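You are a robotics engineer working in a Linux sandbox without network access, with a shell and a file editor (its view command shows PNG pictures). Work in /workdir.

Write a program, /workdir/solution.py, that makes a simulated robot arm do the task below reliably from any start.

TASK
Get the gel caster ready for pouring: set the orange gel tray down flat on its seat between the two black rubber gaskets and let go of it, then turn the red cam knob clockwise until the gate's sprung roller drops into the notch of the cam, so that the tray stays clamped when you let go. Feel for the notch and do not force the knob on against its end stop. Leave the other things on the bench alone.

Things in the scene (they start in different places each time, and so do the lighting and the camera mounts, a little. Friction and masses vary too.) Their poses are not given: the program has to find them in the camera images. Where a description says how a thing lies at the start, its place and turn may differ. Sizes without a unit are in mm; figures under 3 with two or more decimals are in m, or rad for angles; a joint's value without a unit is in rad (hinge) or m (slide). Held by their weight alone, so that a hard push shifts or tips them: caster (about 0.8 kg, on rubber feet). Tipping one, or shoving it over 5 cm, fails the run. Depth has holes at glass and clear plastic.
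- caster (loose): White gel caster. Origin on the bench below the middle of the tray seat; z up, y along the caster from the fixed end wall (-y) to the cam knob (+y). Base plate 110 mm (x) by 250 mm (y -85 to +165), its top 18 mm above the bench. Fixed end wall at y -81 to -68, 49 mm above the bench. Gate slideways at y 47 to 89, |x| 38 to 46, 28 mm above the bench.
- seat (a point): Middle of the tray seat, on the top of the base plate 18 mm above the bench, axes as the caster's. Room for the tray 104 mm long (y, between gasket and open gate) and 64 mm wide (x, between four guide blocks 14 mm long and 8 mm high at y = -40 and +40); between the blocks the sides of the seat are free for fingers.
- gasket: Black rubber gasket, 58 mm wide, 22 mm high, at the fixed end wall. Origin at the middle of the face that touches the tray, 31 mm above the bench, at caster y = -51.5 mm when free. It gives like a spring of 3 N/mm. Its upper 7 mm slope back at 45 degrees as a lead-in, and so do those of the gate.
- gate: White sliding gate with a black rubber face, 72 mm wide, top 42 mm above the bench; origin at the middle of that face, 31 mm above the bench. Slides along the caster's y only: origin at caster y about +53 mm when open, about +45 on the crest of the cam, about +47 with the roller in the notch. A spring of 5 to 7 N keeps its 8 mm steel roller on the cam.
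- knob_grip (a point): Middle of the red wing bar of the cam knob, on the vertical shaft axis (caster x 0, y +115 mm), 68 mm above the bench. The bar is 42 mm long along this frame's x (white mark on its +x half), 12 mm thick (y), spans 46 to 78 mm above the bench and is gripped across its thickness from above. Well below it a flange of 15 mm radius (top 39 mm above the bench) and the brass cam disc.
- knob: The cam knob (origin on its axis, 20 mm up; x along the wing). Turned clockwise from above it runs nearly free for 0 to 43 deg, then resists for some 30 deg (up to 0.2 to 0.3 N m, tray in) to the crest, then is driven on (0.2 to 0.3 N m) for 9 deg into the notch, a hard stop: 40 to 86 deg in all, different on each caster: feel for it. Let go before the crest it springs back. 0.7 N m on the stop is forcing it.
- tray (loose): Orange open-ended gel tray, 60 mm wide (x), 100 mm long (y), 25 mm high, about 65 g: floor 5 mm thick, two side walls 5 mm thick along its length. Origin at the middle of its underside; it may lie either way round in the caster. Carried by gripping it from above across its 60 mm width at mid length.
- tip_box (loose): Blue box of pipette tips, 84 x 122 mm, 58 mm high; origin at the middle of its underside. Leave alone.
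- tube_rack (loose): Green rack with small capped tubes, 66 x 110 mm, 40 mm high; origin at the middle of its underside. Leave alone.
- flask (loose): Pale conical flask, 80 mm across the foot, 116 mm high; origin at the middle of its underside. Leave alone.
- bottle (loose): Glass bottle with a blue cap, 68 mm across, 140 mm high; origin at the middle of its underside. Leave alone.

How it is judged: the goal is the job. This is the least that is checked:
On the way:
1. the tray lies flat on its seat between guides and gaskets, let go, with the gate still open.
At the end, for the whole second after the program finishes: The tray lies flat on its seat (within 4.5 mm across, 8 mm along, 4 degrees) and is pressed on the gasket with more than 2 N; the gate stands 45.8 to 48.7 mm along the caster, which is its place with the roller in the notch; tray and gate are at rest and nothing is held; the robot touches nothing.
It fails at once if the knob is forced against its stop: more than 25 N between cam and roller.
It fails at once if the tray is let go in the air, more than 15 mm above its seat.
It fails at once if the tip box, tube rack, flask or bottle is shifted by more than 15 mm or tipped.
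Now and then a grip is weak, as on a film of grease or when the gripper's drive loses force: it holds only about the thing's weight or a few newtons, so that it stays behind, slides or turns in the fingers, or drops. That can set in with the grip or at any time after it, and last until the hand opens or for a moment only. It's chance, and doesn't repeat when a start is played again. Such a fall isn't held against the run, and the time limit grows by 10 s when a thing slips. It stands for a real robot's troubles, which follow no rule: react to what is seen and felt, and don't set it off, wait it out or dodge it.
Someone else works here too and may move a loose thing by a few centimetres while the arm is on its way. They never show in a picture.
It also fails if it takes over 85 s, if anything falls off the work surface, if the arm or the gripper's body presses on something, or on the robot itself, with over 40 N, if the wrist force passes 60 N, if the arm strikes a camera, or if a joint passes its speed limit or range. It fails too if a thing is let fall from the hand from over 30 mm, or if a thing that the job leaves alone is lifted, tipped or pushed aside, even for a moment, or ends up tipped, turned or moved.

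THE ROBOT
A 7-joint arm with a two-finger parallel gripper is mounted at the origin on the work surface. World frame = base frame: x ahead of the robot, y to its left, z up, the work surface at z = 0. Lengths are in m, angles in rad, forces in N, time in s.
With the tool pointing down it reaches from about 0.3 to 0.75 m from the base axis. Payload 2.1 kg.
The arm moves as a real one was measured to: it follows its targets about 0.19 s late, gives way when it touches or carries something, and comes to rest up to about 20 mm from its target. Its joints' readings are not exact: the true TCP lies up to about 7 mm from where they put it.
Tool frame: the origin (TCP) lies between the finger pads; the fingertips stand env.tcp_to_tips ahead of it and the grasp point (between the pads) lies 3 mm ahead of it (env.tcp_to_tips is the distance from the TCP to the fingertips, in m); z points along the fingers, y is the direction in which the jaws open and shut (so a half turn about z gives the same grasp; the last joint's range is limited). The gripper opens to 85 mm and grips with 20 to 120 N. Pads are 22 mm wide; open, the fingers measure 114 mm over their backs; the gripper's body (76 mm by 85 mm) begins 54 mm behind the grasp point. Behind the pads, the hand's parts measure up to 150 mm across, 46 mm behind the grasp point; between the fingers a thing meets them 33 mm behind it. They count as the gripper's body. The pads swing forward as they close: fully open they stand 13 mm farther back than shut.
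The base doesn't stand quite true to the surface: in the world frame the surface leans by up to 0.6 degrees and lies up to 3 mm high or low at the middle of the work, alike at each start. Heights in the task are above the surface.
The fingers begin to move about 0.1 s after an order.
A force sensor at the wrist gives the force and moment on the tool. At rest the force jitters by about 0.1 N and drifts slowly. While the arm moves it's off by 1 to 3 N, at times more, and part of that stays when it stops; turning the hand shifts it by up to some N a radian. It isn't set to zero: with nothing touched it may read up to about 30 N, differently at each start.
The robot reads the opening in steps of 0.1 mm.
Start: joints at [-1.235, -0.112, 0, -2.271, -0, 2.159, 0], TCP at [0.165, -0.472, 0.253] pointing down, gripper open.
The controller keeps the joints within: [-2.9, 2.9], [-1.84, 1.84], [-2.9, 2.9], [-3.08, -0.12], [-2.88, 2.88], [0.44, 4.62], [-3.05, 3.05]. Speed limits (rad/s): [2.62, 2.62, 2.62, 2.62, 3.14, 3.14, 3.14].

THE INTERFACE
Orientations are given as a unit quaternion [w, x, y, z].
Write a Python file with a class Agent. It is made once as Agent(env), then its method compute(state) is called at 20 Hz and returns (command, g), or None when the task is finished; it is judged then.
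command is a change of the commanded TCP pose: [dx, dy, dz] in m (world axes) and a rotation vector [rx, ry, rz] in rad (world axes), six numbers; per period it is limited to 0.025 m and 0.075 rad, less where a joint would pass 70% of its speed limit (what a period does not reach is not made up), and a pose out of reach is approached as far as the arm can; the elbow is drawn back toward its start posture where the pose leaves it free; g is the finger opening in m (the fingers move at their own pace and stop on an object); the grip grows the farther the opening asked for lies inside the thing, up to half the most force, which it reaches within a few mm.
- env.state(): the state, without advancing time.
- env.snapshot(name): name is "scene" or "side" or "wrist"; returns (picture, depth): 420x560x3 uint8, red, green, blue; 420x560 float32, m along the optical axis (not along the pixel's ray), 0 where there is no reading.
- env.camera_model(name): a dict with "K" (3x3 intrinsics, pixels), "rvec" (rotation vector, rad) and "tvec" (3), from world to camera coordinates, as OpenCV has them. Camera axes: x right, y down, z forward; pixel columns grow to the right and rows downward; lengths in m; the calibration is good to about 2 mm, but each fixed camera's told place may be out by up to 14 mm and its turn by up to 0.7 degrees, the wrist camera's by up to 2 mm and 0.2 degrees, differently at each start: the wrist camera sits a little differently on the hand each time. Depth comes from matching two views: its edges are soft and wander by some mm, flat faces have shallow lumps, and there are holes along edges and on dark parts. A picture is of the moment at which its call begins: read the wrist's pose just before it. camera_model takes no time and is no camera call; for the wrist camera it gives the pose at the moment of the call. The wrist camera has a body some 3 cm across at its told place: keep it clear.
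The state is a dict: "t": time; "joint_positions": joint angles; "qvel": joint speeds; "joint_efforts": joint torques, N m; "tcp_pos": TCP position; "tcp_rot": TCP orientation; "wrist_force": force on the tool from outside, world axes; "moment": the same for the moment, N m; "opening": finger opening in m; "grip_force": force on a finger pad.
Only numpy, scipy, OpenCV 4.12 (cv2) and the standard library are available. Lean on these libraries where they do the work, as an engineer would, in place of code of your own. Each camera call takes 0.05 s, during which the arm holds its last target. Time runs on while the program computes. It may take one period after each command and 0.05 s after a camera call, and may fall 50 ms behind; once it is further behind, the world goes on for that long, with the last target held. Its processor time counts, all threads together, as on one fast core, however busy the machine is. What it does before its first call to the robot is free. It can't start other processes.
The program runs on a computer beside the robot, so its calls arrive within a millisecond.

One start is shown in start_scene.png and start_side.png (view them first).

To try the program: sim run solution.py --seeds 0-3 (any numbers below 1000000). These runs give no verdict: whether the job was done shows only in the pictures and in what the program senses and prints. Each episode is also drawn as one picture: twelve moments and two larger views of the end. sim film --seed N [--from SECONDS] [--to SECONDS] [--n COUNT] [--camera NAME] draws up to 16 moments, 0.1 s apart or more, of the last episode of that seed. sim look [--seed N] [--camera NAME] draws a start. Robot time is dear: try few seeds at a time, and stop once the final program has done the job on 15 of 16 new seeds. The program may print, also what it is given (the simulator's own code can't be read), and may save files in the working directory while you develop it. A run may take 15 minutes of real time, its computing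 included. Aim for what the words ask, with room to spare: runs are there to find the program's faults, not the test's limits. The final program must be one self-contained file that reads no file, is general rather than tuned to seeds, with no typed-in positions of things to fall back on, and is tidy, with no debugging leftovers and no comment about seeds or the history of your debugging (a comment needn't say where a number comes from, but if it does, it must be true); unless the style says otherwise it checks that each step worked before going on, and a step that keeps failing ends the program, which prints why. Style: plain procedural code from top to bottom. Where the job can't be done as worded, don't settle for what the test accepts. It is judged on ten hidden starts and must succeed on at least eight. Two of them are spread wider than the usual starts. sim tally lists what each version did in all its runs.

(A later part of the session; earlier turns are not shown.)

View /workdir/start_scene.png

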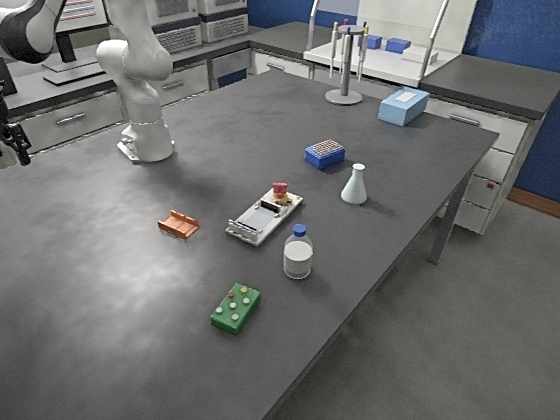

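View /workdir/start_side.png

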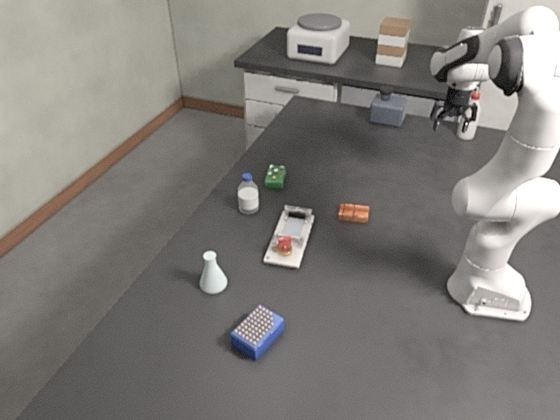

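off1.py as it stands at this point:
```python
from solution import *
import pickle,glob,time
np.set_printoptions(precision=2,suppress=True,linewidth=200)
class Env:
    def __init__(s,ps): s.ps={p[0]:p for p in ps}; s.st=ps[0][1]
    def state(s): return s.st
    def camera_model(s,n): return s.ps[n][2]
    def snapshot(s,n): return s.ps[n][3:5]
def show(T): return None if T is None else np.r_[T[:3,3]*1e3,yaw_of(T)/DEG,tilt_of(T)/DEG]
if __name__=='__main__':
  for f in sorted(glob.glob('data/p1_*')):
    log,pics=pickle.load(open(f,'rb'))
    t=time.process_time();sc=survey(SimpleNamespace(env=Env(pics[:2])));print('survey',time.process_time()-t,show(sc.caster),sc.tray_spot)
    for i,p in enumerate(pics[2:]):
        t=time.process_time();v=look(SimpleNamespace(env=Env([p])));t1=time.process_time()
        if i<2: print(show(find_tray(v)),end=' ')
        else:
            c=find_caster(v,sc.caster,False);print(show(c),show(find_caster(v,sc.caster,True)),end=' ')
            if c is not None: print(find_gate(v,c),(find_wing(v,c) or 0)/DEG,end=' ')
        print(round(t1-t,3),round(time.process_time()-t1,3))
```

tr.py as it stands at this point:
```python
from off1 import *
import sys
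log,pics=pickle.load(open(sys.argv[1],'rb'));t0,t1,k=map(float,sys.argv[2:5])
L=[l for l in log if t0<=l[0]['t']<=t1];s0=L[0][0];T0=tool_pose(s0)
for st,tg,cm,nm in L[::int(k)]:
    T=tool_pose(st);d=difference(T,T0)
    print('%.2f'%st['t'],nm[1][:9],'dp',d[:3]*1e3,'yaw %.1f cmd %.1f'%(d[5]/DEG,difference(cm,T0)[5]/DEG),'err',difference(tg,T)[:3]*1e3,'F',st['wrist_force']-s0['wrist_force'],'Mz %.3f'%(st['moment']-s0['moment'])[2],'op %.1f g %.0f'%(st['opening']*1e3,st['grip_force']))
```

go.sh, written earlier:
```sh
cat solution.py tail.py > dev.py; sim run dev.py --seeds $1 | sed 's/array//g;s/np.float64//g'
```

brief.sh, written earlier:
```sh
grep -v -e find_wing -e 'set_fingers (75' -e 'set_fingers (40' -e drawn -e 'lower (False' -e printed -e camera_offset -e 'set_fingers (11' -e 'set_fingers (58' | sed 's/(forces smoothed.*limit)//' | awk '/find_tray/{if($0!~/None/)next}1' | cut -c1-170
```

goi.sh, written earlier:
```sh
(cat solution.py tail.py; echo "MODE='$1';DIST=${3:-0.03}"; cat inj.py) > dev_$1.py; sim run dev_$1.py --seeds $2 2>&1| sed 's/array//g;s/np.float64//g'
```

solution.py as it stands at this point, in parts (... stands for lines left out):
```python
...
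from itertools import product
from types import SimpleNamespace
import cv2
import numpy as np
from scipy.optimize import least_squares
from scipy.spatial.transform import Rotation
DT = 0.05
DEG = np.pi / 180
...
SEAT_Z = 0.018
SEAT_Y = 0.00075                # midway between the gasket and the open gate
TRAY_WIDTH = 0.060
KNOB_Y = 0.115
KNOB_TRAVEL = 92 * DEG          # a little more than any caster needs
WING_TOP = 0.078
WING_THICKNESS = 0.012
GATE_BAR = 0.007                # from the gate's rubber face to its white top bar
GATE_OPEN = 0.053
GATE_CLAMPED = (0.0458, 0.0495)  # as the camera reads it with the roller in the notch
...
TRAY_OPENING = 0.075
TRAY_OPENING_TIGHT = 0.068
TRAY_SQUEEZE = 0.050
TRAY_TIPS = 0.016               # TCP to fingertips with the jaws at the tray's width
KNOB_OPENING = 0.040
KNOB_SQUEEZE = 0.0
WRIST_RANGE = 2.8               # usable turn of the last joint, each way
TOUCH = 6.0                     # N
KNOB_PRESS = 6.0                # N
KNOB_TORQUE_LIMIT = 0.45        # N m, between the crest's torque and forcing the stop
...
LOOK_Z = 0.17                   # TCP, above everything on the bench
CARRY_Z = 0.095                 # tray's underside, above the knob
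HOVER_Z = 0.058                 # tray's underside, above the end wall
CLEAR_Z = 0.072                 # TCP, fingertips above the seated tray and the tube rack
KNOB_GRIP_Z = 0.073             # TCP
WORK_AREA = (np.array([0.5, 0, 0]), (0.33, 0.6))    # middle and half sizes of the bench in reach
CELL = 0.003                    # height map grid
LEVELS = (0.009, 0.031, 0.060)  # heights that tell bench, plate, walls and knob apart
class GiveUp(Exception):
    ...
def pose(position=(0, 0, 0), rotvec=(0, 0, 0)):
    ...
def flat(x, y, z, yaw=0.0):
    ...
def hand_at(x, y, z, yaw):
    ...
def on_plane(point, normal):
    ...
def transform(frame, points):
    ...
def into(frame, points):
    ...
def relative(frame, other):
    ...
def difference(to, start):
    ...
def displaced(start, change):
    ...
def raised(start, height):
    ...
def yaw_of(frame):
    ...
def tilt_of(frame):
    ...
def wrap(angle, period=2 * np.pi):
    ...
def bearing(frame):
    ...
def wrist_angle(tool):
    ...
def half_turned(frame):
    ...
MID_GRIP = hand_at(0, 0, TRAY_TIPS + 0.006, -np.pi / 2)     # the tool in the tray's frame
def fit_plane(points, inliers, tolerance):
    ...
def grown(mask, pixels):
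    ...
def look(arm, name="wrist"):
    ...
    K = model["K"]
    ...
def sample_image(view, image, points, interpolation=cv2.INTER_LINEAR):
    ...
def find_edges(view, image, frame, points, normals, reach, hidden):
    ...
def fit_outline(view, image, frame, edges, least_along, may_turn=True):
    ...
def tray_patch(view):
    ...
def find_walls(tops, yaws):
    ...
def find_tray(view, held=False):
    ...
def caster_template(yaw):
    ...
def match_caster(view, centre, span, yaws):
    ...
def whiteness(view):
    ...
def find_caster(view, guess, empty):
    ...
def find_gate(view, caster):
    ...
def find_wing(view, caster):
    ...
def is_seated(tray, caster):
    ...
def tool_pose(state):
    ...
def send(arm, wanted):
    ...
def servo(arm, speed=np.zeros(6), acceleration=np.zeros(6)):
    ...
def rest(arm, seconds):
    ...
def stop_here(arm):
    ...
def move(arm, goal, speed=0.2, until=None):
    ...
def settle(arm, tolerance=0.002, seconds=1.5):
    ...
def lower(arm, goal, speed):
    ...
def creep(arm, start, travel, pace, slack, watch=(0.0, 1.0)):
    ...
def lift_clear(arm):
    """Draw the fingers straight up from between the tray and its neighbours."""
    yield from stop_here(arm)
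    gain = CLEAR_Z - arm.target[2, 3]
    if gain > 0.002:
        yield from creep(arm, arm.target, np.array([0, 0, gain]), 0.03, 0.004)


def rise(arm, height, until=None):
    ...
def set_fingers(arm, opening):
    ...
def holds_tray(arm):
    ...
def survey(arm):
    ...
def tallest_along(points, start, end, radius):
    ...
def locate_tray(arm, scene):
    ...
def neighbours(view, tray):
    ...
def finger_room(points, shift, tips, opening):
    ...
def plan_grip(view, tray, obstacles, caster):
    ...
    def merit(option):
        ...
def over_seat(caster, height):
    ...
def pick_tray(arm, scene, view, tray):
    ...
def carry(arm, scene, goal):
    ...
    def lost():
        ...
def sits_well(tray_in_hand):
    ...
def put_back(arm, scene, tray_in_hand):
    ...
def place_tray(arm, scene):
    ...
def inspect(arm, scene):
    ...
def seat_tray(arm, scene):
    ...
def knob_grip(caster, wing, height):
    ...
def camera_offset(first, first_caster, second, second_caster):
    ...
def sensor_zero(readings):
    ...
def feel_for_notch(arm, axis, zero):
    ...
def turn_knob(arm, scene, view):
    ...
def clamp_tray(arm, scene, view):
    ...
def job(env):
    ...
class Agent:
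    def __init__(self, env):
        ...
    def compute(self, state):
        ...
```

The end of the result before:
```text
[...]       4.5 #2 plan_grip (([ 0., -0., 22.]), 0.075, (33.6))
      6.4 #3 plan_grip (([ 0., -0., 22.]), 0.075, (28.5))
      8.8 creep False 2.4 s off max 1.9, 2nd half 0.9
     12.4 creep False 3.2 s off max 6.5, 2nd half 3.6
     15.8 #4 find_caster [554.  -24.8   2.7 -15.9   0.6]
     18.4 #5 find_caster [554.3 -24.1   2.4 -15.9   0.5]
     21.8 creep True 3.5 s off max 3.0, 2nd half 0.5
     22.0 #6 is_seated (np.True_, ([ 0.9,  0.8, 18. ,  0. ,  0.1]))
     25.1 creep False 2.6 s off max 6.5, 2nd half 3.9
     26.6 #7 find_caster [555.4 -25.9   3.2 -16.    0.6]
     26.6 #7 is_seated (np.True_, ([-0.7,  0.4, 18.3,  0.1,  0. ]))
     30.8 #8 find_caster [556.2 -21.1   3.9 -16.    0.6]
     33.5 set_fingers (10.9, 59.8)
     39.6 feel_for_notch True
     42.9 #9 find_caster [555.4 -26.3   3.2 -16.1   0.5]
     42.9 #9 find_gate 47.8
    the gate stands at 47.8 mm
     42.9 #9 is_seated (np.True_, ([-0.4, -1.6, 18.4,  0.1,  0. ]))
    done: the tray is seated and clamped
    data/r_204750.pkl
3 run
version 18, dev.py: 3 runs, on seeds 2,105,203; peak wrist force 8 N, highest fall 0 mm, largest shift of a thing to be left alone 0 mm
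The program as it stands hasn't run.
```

```bash
cd /workdir; python3 -c "import solution; print('imports ok')"; grep -n -e 'def creep' -e 'def lift_clear' -e 'def finger_room' -e creep_down solution.py; sim tally | tail -3 | cut -c1-200; python3 - <<'E'
from off1 import *
for f in ('204754','204750'):
    log=pickle.load(open('data/r_%s.pkl'%f,'rb'))[0];print(f)
    for st,tg,cm,nm in [l for l in log if 8<l[0]['t']<12.8][::3]:
        T=tool_pose(st);print('%.2f'%st['t'],nm[1][:8],'z %.0f'%(T[2,3]*1e3),'err',difference(tg,T)*1e3,'cmd-target',difference(cm,tg)*1e3)
E
```

```text
imports ok
472:def creep(arm, start, travel, pace, slack, watch=(0.0, 1.0)):
495:def lift_clear(arm):
573:def finger_room(points, shift, tips, opening):
version 17, solution.py: 16 runs, on seeds 200-215; peak wrist force 11 N, highest fall 0 mm, largest shift of a thing to be left alone 0 mm
version 18, dev.py: 3 runs, on seeds 2,105,203; peak wrist force 8 N, highest fall 0 mm, largest shift of a thing to be left alone 0 mm
The program as it stands hasn't run.
204754
8.03 creep z 60 err [-0.85 -0.28  0.36 -0.86 -0.68  3.83] cmd-target [  7.6   -1.06  -6.11  -3.27 -18.09  -4.69]
8.18 creep z 55 err [-0.98 -0.29  0.16 -0.6   0.44  3.79] cmd-target [  6.92  -1.52  -6.38  -4.39 -17.1    0.45]
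8.32 creep z 51 err [-0.75 -0.22 -0.22 -0.46  0.44  3.96] cmd-target [  6.61  -1.6   -6.71  -4.58 -16.68   5.8 ]
8.47 creep z 45 err [-0.46 -0.29 -0.14 -0.58  0.38  4.04] cmd-target [  6.56  -2.06  -6.57  -5.64 -16.97  11.2 ]
8.62 creep z 40 err [-0.17 -0.36  0.04 -0.55  0.51  2.78] cmd-target [  6.11  -2.53  -6.49  -6.17 -15.88  14.63]
8.78 creep z 35 err [ 0.43 -0.14  0.05 -0.43 -0.05  0.62] cmd-target [  6.67  -2.68  -6.56  -7.02 -16.72  13.53]
8.93 creep z 29 err [0.81 0.06 0.66 0.15 0.16 0.48] cmd-target [  6.99  -2.51  -5.44  -6.57 -15.79  15.48]
9.07 creep z 25 err [ 0.96 -0.24  1.77 -0.04 -0.86 -0.71] cmd-target [  7.58  -2.95  -2.71  -7.03 -17.19  14.11]
9.22 creep z 23 err [ 0.28  0.02  1.48  0.55 -0.44 -0.85] cmd-target [  7.2   -2.72  -1.31  -6.25 -17.02  13.69]
9.38 set_fing z 23 err [ 0.01  0.32  1.55  0.9  -0.15 -0.66] cmd-target [  7.24  -2.48   1.43  -5.73 -17.36  13.17]
9.53 set_fing z 24 err [-0.86  0.59  0.85  1.56  1.58 -0.73] cmd-target [  7.24  -2.48   1.43  -5.73 -17.36  13.17]
9.68 lift_cle z 27 err [0. 0. 0. 0. 0. 0.] cmd-target [  3.99  -1.16  -0.48  -2.1  -10.2   12.23]
9.82 creep z 26 err [ 0.51 -0.07  3.37 -0.06 -1.72 -0.16] cmd-target [  8.04  -2.94   5.88  -6.72 -19.46  13.32]
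9.97 creep z 27 err [-1.51  0.86  5.32  1.94  2.22 -0.47] cmd-target [  6.32  -2.02   9.28  -4.62 -16.55  12.7 ]
10.12 creep z 31 err [-4.8   1.95  4.31  4.46  9.35 -0.64] cmd-target [ 2.51 -0.56  7.76 -1.4  -8.3  11.92]
10.28 creep z 33 err [-5.79  2.15  3.39  5.59 12.48 -0.86] cmd-target [ 1.85  0.2   7.37  1.14 -3.38 10.89]
10.43 creep z 33 err [-6.07  1.89  3.89  5.79 13.03 -1.38] cmd-target [0.74 2.17 9.23 6.94 3.68 9.23]
10.57 creep z 34 err [-5.19  0.96  3.91  4.39  8.46 -2.28] cmd-target [ 0.03  2.32 10.27 12.13 11.23  7.58]
10.72 creep z 36 err [-3.63  0.45  2.52  2.37  1.58 -2.27] cmd-target [ 0.36  2.45 10.33 11.89  7.2   5.59]
10.88 creep z 38 err [-4.    0.53  1.2   2.26  2.66 -1.57] cmd-target [-3.23  3.33 10.45 16.31 14.63  3.61]
11.03 creep z 39 err [-2.95  0.06  1.47 -0.11 -1.56 -0.28] cmd-target [-2.89  2.84 12.25 13.96  8.69  4.23]
11.18 creep z 41 err [-3.5   0.36  1.06  0.46  0.39  0.17] cmd-target [-5.43  3.45 13.03 15.96 12.86  3.75]
11.32 creep z 43 err [-3.2   0.53 -0.26 -0.01 -0.99  0.99] cmd-target [-6.11  3.82 11.98 15.49 10.23  4.73]
11.47 creep z 45 err [-3.24  0.56 -0.63  0.25  0.13  1.27] cmd-target [-7.82  4.31 11.81 16.25 12.26  5.89]
11.62 creep z 45 err [-2.14  0.17  0.76 -0.06 -0.85  1.24] cmd-target [-7.95  4.29 13.53 15.95 10.39  7.45]
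11.78 creep z 47 err [-1.71  0.03  1.96  0.26 -0.21  0.69] cmd-target [-9.06  4.39 16.24 16.41 10.97  8.63]
11.93 creep z 52 err [-1.28 -0.01  1.06  0.28 -0.52 -0.16] cmd-target [-9.69  4.43 16.67 16.71  9.97  8.02]
12.07 creep z 58 err [-0.78 -0.02 -0.55  0.39  0.25 -0.14] cmd-target [-10.     4.43  16.09  17.19  10.59   8.37]
12.22 creep z 62 err [-0.08 -0.14 -0.88  0.2  -0.11 -0.23] cmd-target [-9.83  4.26 16.17 17.52 10.3   7.92]
12.38 creep z 67 err [ 0.13 -0.1  -0.67 -0.01 -0.41  0.02] cmd-target [-9.86  4.15 16.23 17.44  9.69  8.05]
12.53 creep z 71 err [ 0.06  0.05 -1.42  0.11 -0.1   0.04] cmd-target [-9.94  4.25 14.16 17.75  9.85  7.98]
12.68 creep z 74 err [ 0.17  0.02 -1.99  0.09  0.27  0.09] cmd-target [-9.69  4.23 11.85 17.79 10.02  8.15]
204750
8.03 creep z 45 err [ 0.21 -0.11 -0.14 -0.32  0.69 -0.64] cmd-target [  7.16  -1.22  -6.55  10.05 -26.57   9.99]
8.18 creep z 40 err [ 0.77 -0.37  0.09 -0.97 -0.16 -0.52] cmd-target [  8.07  -1.68  -6.26   8.69 -28.2    9.25]
8.32 creep z 35 err [ 0.74 -0.52 -0.01 -0.66  0.66 -0.69] cmd-target [  8.53  -2.16  -6.5    8.34 -26.54   8.22]
8.47 creep z 30 err [ 0.56 -0.37  0.48 -0.81 -0.08 -0.71] cmd-target [  9.48  -2.56  -5.45   6.9  -27.53   7.33]
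8.62 creep z 25 err [-0.29  0.14  1.59 -0.3   0.42 -0.71] cmd-target [  8.82  -2.18  -2.88   6.84 -26.46   6.39]
8.78 creep z 23 err [-0.52  0.17  1.85 -0.55 -0.19 -0.85] cmd-target [  8.79  -2.24  -0.87   5.83 -27.13   5.23]
8.93 set_fing z 23 err [-0.79  0.29  1.88 -0.24  0.5  -0.87] cmd-target [  8.42  -2.05   1.87   5.51 -26.84   4.47]
9.07 set_fing z 24 err [-1.61  0.68  1.2   0.49  2.15 -0.85] cmd-target [  8.42  -2.05   1.87   5.51 -26.84   4.47]
9.22 lift_cle z 26 err [0. 0. 0. 0. 0. 0.] cmd-target [  4.78  -0.49   0.44   8.07 -19.6    3.67]
9.38 creep z 26 err [ 0.23 -0.21  2.91 -0.94 -0.7   0.12] cmd-target [  9.13  -2.36   5.5    4.78 -27.81   5.14]
9.53 creep z 27 err [-1.86  0.59  4.84  0.44  3.48  0.07] cmd-target [  7.26  -1.81   9.15   5.4  -24.11   5.16]
9.68 creep z 31 err [-4.88  2.13  4.07  3.56  9.91  0.13] cmd-target [  3.72   0.11   7.65   8.91 -16.2    5.29]
9.82 creep z 32 err [-5.6   2.49  3.56  4.67 12.35  0.18] cmd-target [  3.19   0.98   7.65  10.72 -11.54   5.63]
9.97 creep z 33 err [-6.02  2.15  3.95  4.62 13.2  -0.37] cmd-target [ 1.87  3.16  9.28 15.22 -6.7   5.23]
10.12 creep z 34 err [-6.08  0.96  3.67  2.75 11.67 -1.57] cmd-target [-0.22  3.14 10.09 17.27 -2.57  3.81]
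10.28 creep z 36 err [-5.42  0.58  2.37  0.88  8.52 -1.5 ] cmd-target [-0.7   3.56 10.28 17.   -0.55  2.52]
10.43 creep z 37 err [-4.87  0.69  1.34 -0.21  6.52 -0.93] cmd-target [-1.96  4.34 10.78 17.67  6.34  2.5 ]
10.57 creep z 39 err [-3.8   0.11  1.   -2.58  2.   -0.91] cmd-target [-2.27  3.83 11.64 14.81  4.4   0.96]
10.72 creep z 40 err [-4.07  0.23  0.32 -2.26  2.76 -0.91] cmd-target [-4.54  4.43 11.47 14.63  9.22 -0.29]
10.88 creep z 41 err [-3.62 -0.01  0.04 -3.26  0.88 -0.9 ] cmd-target [-5.85  4.22 11.63 11.19  8.26 -1.5 ]
11.03 creep z 42 err [-3.18 -0.23  0.19 -3.29  0.91 -0.88] cmd-target [-7.04  4.12 11.91  8.28 10.46 -2.69]
11.18 creep z 42 err [-2.44 -0.59  0.95 -3.4   0.79 -0.84] cmd-target [-7.8   3.67 13.49  3.56 11.24 -3.82]
11.32 creep z 45 err [-2.06 -0.58  1.27 -1.78  1.47 -2.28] cmd-target [-9.03  3.18 14.98  2.62 12.95 -5.89]
11.47 creep z 48 err [-1.44 -0.74  0.78 -1.58  0.64 -3.01] cmd-target [-9.56  2.33 15.72  0.96 13.18 -7.52]
11.62 creep z 53 err [-1.   -0.33  0.17 -0.85  0.62 -3.22] cmd-target [-10.09   2.24  16.4   -0.2   13.83 -11.45]
11.78 creep z 58 err [-0.47 -0.07 -0.26 -0.75  0.29 -2.97] cmd-target [-10.23   2.25  16.59  -0.74  14.62 -15.48]
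11.93 creep z 63 err [-0.21 -0.11 -0.6  -0.95 -0.09 -1.71] cmd-target [-10.33   1.92  16.33  -2.    14.05 -17.67]
12.07 creep z 67 err [-0.14 -0.   -0.8  -0.21  0.13 -0.19] cmd-target [-10.75   2.    15.96  -1.64  14.84 -16.98]
12.22 creep z 71 err [ 0.17 -0.03 -1.46 -0.17 -0.37 -0.02] cmd-target [-10.42   1.87  14.06  -2.34  13.93 -18.02]
12.38 creep z 74 err [ 0.21  0.02 -1.92  0.45  0.34  0.51] cmd-target [-10.4    1.95  11.81  -1.68  14.91 -17.26]
12.53 move z 74 err [ 0.47 -0.09 -0.75  0.28 -0.32  0.36] cmd-target [ -9.9    1.79  16.58  -1.53  14.11 -17.14]
12.68 move z 76 err [ 0.99 -0.32  7.65 -0.64 -2.28  0.29] cmd-target [ -9.44   1.6   40.3   -1.78  12.88 -16.56]
```

```bash
cd /workdir; cat > e10.py <<'E'
exec(open('ed.py').read())
rep("""    if gain > 0.002:
        yield from creep(arm, arm.target, np.array""","""    if gain > 0.002:
        # The joints' friction reverses on the way up, which would swing the hand away from the base.
        outward = flat(0, 0, 0, bearing(arm.tool))[:3, :3]
        arm.trim += np.r_[outward @ (-0.015, 0, 0.008), outward @ (0, 0.028, 0)]
        yield from creep(arm, arm.target, np.array""")
save()
E
python3 e10.py; sh go.sh 105,3,20 | sh brief.sh | grep -v find_caster; sim tally | tail -2 | cut -c1-200
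```

```text
seed 105: ran (43.76 s, 1.16 s of it while the program computed)
  peaks : {'wrist_N': 8.53, 'joint_speed': 0.33}; upsets: ['tray was moved 29 mm at 2.7 s']
      5.0 #2 plan_grip (([ 0., 18., 22.]), 0.075, (16.4))
      6.8 #3 plan_grip (([ 0., 18., 22.]), 0.075, (15.7))
      9.1 creep False 2.3 s off max 3.1, 2nd half 1.5
     11.3 creep False 1.8 s off max 0.7, 2nd half 0.5
     21.3 creep True 3.9 s off max 2.7, 2nd half 0.6
     21.5 #6 is_seated (np.True_, ([ 0.8,  1.6, 18.2, -0. ,  0.1]))
     23.4 creep False 1.4 s off max 1.4, 2nd half 1.1
     24.9 #7 is_seated (np.True_, ([-0.2,  0.2, 18.4, -0.7,  0. ]))
     31.8 set_fingers (10.9, 59.6)
     39.4 feel_for_notch True
     42.2 #9 find_gate 47.2
    the gate stands at 47.2 mm
     42.2 #9 is_seated (np.True_, ([ 0.6, -2.6, 18.4,  0.1,  0.1]))
    done: the tray is seated and clamped
    data/r_208544.pkl
seed 3: ran (40.58 s, 1.18 s of it while the program computed)
  peaks : {'wrist_N': 11.1, 'joint_speed': 0.35}; upsets: ['tray was moved 25 mm at 1.7 s']
      3.1 #2 plan_grip (([-0.,  0., 22.]), 0.075, 1000.0)
      5.3 #3 plan_grip (([ 0.,  0., 22.]), 0.075, 1000.0)
      7.7 creep False 2.3 s off max 1.8, 2nd half 1.8
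     10.5 creep False 1.9 s off max 2.3, 2nd half 1.6
     19.1 creep True 3.5 s off max 2.7, 2nd half 0.5
     19.3 #6 is_seated (np.True_, ([ 0.8, -0.6, 18.1,  0.2,  0.1]))
     21.1 creep False 1.4 s off max 1.2, 2nd half 0.5
     22.6 #7 is_seated (np.True_, ([-0.2, -0.4, 18.3,  0.4,  0.1]))
     29.1 set_fingers (10.9, 59.6)
     36.0 feel_for_notch True
     39.1 #9 find_gate 47.4
    the gate stands at 47.4 mm
     39.1 #9 is_seated (np.True_, ([-0.4, -2.2, 18.3,  0.1,  0.1]))
    done: the tray is seated and clamped
    data/r_208506.pkl
seed 20: ran (52.43 s, 1.13 s of it while the program computed)
  peaks : {'wrist_N': 10.78, 'joint_speed': 0.37}; upsets: ['tray was moved 26 mm at 1.7 s']
      2.9 #2 plan_grip (([-0.,  0., 22.]), 0.075, 1000.0)
      6.4 #3 plan_grip (([ 0., -0., 22.]), 0.075, 1000.0)
      9.0 creep False 2.6 s off max 3.2, 2nd half 1.1
     11.9 creep False 2.0 s off max 2.8, 2nd half 1.5
    the tray is not on its seat: gripping it anew
     13.9 #4 plan_grip (([ 0.,  0., 22.]), 0.075, 1000.0)
     15.0 #5 plan_grip (([ 0., -0., 22.]), 0.075, 1000.0)
     17.6 creep False 2.6 s off max 3.2, 2nd half 0.9
     20.4 creep False 1.9 s off max 2.4, 2nd half 1.6
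     30.1 creep True 2.9 s off max 1.9, 2nd half 0.6
     30.4 #8 is_seated (np.True_, ([ 1. ,  0. , 18.3, -0. ,  0.2]))
     32.0 creep False 1.2 s off max 1.5, 2nd half 1.5
     33.6 #9 is_seated (np.True_, ([-0.4,  1.4, 18.4, -0.3,  0.2]))
     40.5 set_fingers (10.9, 59.5)
     48.3 feel_for_notch True
     50.9 #11 find_gate 47.7
    the gate stands at 47.7 mm
     50.9 #11 is_seated (np.True_, ([ 0.1, -2.7, 18.3, -0.1,  0.2]))
    done: the tray is seated and clamped
    data/r_208795.pkl
3 run
version 19, dev.py: 3 runs, on seeds 3,20,105; peak wrist force 11 N, highest fall 4 mm, largest shift of a thing to be left alone 0 mm
The program as it stands hasn't run.
```

```bash
cd /workdir; python3 tr.py data/r_208795.pkl 9.3 12 4 | sed 's/yaw.*F/F/'; sh goi.sh B 22,23 0.11 | sh brief.sh | grep -v find_caster
```

```text
9.32 settle dp [0. 0. 0.] F [0. 0. 0.] Mz 0.000 op 75.0 g 0
9.52 set_finge dp [ 0.05 -0.03  0.02] F [-0.03  0.23  0.48] Mz 0.003 op 75.0 g 0
9.72 set_finge dp [ 0.12 -0.06  0.13] F [ 0.27 -0.1   0.46] Mz 0.007 op 62.2 g 0
9.92 creep dp [ 1.82 -1.27  3.05] F [-0.07 -0.1  -0.23] Mz 0.015 op 58.7 g 67
10.12 creep dp [ 0.54 -0.4   4.32] F [-0.2  -0.61 -1.77] Mz -0.001 op 58.7 g 67
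10.32 creep dp [ 1.05 -1.15 15.77] F [ 0.28 -0.47 -0.24] Mz 0.017 op 58.7 g 67
10.52 creep dp [-0.5  -0.27 20.57] F [-0.23 -0.24 -1.16] Mz -0.000 op 59.9 g 8
10.72 creep dp [ 0.65 -1.01 24.36] F [ 0.24 -0.33  0.34] Mz 0.006 op 56.6 g 0
10.92 creep dp [ 0.49 -0.52 28.45] F [-0.4   0.31 -0.16] Mz 0.015 op 50.0 g 0
11.12 creep dp [ 1.27 -0.84 33.96] F [-0.19 -0.54  0.06] Mz 0.011 op 50.0 g 0
11.32 creep dp [ 1.59 -0.78 40.03] F [-0.17 -0.58  0.68] Mz 0.014 op 50.0 g 0
11.52 creep dp [ 1.55 -0.75 45.67] F [ 0.2  -0.03  0.43] Mz 0.022 op 50.0 g 0
11.72 creep dp [ 2.   -1.12 51.16] F [0.34 0.23 0.6 ] Mz 0.000 op 50.0 g 0
11.92 set_finge dp [ 1.89 -1.07 53.36] F [-0.2  -0.22 -0.2 ] Mz 0.013 op 50.0 g 0
seed 22: ran (51.35 s, 1.3 s of it while the program computed)
  peaks : {'wrist_N': 7.58, 'joint_speed': 0.35}
      4.5 #2 plan_grip (([-0.,  0., 22.]), 0.075, (65.9))
      6.3 #3 plan_grip (([ 0.,  0., 22.]), 0.075, (65.2))
      8.6 creep False 2.4 s off max 3.1, 2nd half 1.6
     11.0 creep False 1.9 s off max 1.9, 2nd half 0.7
    INJECT 13.5917 [584.4 -53.3 120.8]
     15.4 #4 is_seated (np.False_, ([-34.1, -24.6,  32.6,  19.1,  16.2]))
    the tray is not on its seat: gripping it anew
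     17.0 #5 plan_grip (([-0., -0., 22.]), 0.075, (34.1))
     19.3 #6 plan_grip (([-0.,  0., 22.]), 0.075, (31.3))
     21.6 creep False 2.3 s off max 2.3, 2nd half 1.3
     22.9 creep False 0.8 s off max 1.9, 2nd half 1.9
     30.9 creep True 3.6 s off max 3.3, 2nd half 0.7
     31.1 #9 is_seated (np.True_, ([ 1. ,  0.4, 18.3, -0. ,  0.1]))
     32.9 creep False 1.4 s off max 1.4, 2nd half 1.2
     34.6 #10 is_seated (np.True_, ([-0.2, -0.4, 18.4,  0.1,  0.1]))
     46.2 feel_for_notch True
     49.9 #12 find_gate 47.3
    the gate stands at 47.3 mm
     49.9 #12 is_seated (np.True_, ([-0.2, -2.3, 18.4,  0.1,  0.1]))
    done: the tray is seated and clamped
    data/r_209651.pkl
seed 23: ran (50.38 s, 1.58 s of it while the program computed)
  peaks : {'wrist_N': 8.16, 'joint_speed': 0.39}; upsets: ['tray was moved 27 mm at 2.6 s']
      5.2 #2 plan_grip (([-0.,  0., 22.]), 0.075, (26.6))
      7.3 #3 plan_grip (([ 0., -0., 22.]), 0.075, (21.6))
      9.7 creep False 2.3 s off max 2.0, 2nd half 0.8
     11.9 creep False 1.8 s off max 2.0, 2nd half 0.9
    INJECT 13.5333 [ 582.3 -145.8  121.4]
     15.9 #4 is_seated (np.False_, ([ 34.4, -32.7,  33.4,  -4. ,  17.6]))
    the tray is not on its seat: gripping it anew
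     17.4 #5 plan_grip (([ 0.,  0., 22.]), 0.075, (49.5))
     19.1 #6 plan_grip (([ 0., -0., 22.]), 0.075, (50.3))
     21.7 creep False 2.6 s off max 3.8, 2nd half 3.4
     22.9 creep False 0.8 s off max 2.6, 2nd half 2.6
     30.4 creep True 3.4 s off max 3.1, 2nd half 0.7
     30.6 #9 is_seated (np.True_, ([ 0.9,  0.5, 18.1, -0. ,  0.1]))
     32.3 creep False 1.2 s off max 1.6, 2nd half 1.5
     33.8 #10 is_seated (np.True_, ([-0.7,  0.2, 18.3, -0.1,  0.1]))
     40.0 set_fingers (10.9, 59.8)
     45.4 feel_for_notch True
     48.9 #12 find_gate 47.7
    the gate stands at 47.7 mm
     48.9 #12 is_seated (np.True_, ([-0.5, -1.6, 18.4, -0.1,  0.1]))
    done: the tray is seated and clamped
    data/r_209656.pkl
2 run
```

```bash
cd /workdir; sim run solution.py --seeds 300-315 | sed 's/(forces smoothed.*limit)//' | grep -v printed | tee final.txt; sim tally | tail -2 | cut -c1-200; python3 - <<'E'
import cv2,numpy as np,re
F=re.findall(r'picture: (\S+)',open('final.txt').read())
E=[cv2.imread(f)[700:1060,170:370] for f in F]
while len(E)<16:E.append(E[0]*0)
cv2.imwrite('m.png',np.vstack([np.hstack(E[:8]),np.hstack(E[8:])]))
E
```

View /workdir/m.png

```text
seed 300: ran (40.51 s, 1.06 s of it while the program computed)
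  peaks : {'wrist_N': 8.71, 'joint_speed': 0.4}; upsets: ['tray was moved 15 mm at 2.9 s']
    the gate stands at 47.7 mm
    done: the tray is seated and clamped
seed 301: ran (39.07 s, 1.07 s of it while the program computed)
  peaks : {'wrist_N': 9.61, 'joint_speed': 0.34}; upsets: ['tray was moved 23 mm at 2.2 s']
    the gate stands at 47.6 mm
    done: the tray is seated and clamped
seed 302: ran (41.96 s, 1.06 s of it while the program computed)
  peaks : {'wrist_N': 8.83, 'joint_speed': 0.33}; upsets: ['tray was moved 35 mm at 1.8 s']
    the gate stands at 47.6 mm
    done: the tray is seated and clamped
seed 303: ran (42.35 s, 1.25 s of it while the program computed)
  peaks : {'wrist_N': 8.75, 'joint_speed': 0.33}
    the gate stands at 47.6 mm
    done: the tray is seated and clamped
seed 304: ran (41.78 s, 1.62 s of it while the program computed)
  peaks : {'wrist_N': 7.17, 'joint_speed': 0.33}
    the gate stands at 47.4 mm
    done: the tray is seated and clamped
seed 305: ran (42.18 s, 1.72 s of it while the program computed)
  peaks : {'wrist_N': 7.78, 'joint_speed': 0.33}; upsets: ['tray was moved 32 mm at 2.5 s']
    the gate stands at 47.0 mm
    done: the tray is seated and clamped
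seed 306: ran (43.29 s, 1.14 s of it while the program computed)
  peaks : {'wrist_N': 8.93, 'joint_speed': 0.34}; upsets: ['tray was moved 31 mm at 2.5 s']
    the gate stands at 47.3 mm
    done: the tray is seated and clamped
seed 307: ran (41.83 s, 0.92 s of it while the program computed)
  peaks : {'wrist_N': 9.93, 'joint_speed': 0.35}
    the gate stands at 46.6 mm
    done: the tray is seated and clamped
seed 308: ran (42.59 s, 1.19 s of it while the program computed)
  peaks : {'wrist_N': 9.27, 'joint_speed': 0.46}; upsets: ['tray was moved 21 mm at 2.4 s']
    the gate stands at 46.8 mm
    done: the tray is seated and clamped
seed 309: ran (42.61 s, 1.16 s of it while the program computed)
  peaks : {'wrist_N': 8.24, 'joint_speed': 0.34}
    the gate stands at 47.8 mm
    done: the tray is seated and clamped
seed 310: ran (41.14 s, 1.19 s of it while the program computed)
  peaks : {'wrist_N': 9.71, 'joint_speed': 0.34}
    the gate stands at 47.6 mm
    done: the tray is seated and clamped
seed 311: ran (42.4 s, 1.15 s of it while the program computed)
  peaks : {'wrist_N': 7.06, 'joint_speed': 0.44}
    the gate stands at 47.1 mm
    done: the tray is seated and clamped
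seed 312: ran (40.34 s, 1.59 s of it while the program computed)
  peaks : {'wrist_N': 9.59, 'joint_speed': 0.49}; upsets: ['tray was moved 31 mm at 2.4 s']
    the gate stands at 47.8 mm
    done: the tray is seated and clamped
seed 313: ran (40.13 s, 1.08 s of it while the program computed)
  peaks : {'wrist_N': 10.29, 'joint_speed': 0.34}; upsets: ['tray was moved 16 mm at 1.9 s']
    the gate stands at 47.5 mm
    done: the tray is seated and clamped
seed 314: ran (41.39 s, 1.14 s of it while the program computed)
  peaks : {'wrist_N': 9.04, 'joint_speed': 0.33}; upsets: ['tray was moved 18 mm at 2.3 s']
    the gate stands at 47.2 mm
    done: the tray is seated and clamped
seed 315: ran (42.49 s, 1.34 s of it while the program computed)
  peaks : {'wrist_N': 10.66, 'joint_speed': 0.34}
    the gate stands at 47.0 mm
    done: the tray is seated and clamped
seed 300 drawn, picture: /workdir/pics/film_97_300.png
seed 301 drawn, picture: /workdir/pics/film_97_301.png
seed 302 drawn, picture: /workdir/pics/film_97_302.png
seed 303 drawn, picture: /workdir/pics/film_97_303.png
seed 304 drawn, picture: /workdir/pics/film_97_304.png
seed 305 drawn, picture: /workdir/pics/film_97_305.png
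seed 306 drawn, picture: /workdir/pics/film_97_306.png
seed 307 drawn, picture: /workdir/pics/film_97_307.png
seed 308 drawn, picture: /workdir/pics/film_97_308.png
seed 309 drawn, picture: /workdir/pics/film_97_309.png
seed 310 drawn, picture: /workdir/pics/film_97_310.png
seed 311 drawn, picture: /workdir/pics/film_97_311.png
seed 312 drawn, picture: /workdir/pics/film_97_312.png
seed 313 drawn, picture: /workdir/pics/film_97_313.png
seed 314 drawn, picture: /workdir/pics/film_97_314.png
seed 315 drawn, picture: /workdir/pics/film_97_315.png
16 run
version 20, dev_B.py: 2 runs, on seeds 22-23; peak wrist force 8 N, highest fall 37 mm, largest shift of a thing to be left alone 0 mm
version 21, solution.py as it stands: 16 runs, on seeds 300-315; peak wrist force 11 N, highest fall 0 mm, largest shift of a thing to be left alone 0 mm
```

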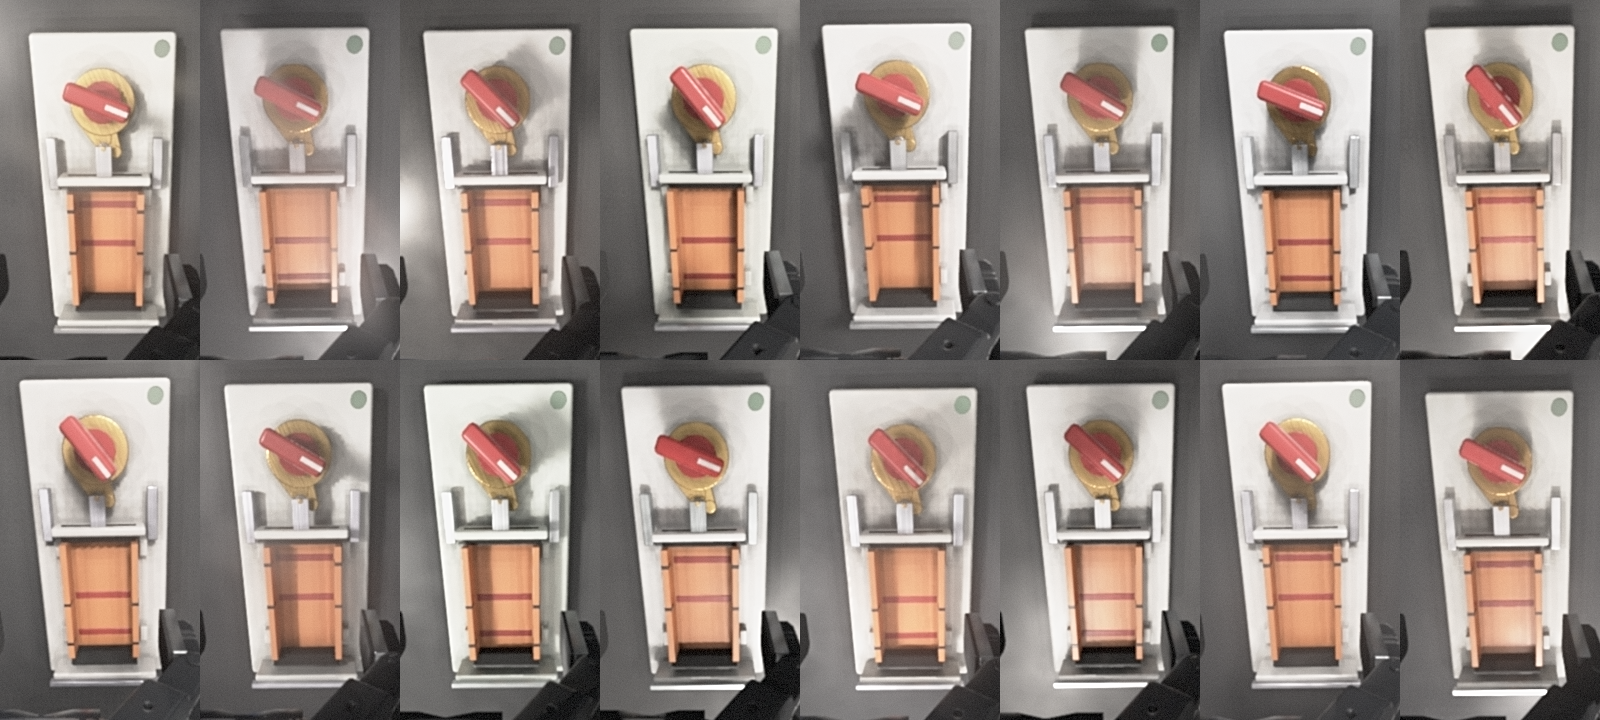

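```bash
cd /workdir; python3 - <<'E'
import re,ast
s=open('solution.py').read();t=ast.parse(s)
names=[n.name for n in t.body if isinstance(n,(ast.FunctionDef,ast.ClassDef))]+[x.id for n in t.body if isinstance(n,ast.Assign) for x in n.targets]
print('unused:',[n for n in names if len(re.findall(r'\b'+n+r'\b',s))<2]); print('leftovers:',re.findall(r'(?i)seed|debug|pickle|open\(|TODO',s))
E
mkdir -p dev_files && mv $(ls *.py *.sh *.txt m*.png | grep -v '^solution.py$') data dev_files/; rm -rf __pycache__; ls; sim tally | tail -1 | cut -c1-90
```

```text
unused: ['Agent']
leftovers: []
dev_files
pics
solution.py
start_scene.png
start_side.png
version 21, solution.py as it stands: 16 runs, on seeds 300-315; peak wrist force 11 N, hi
```

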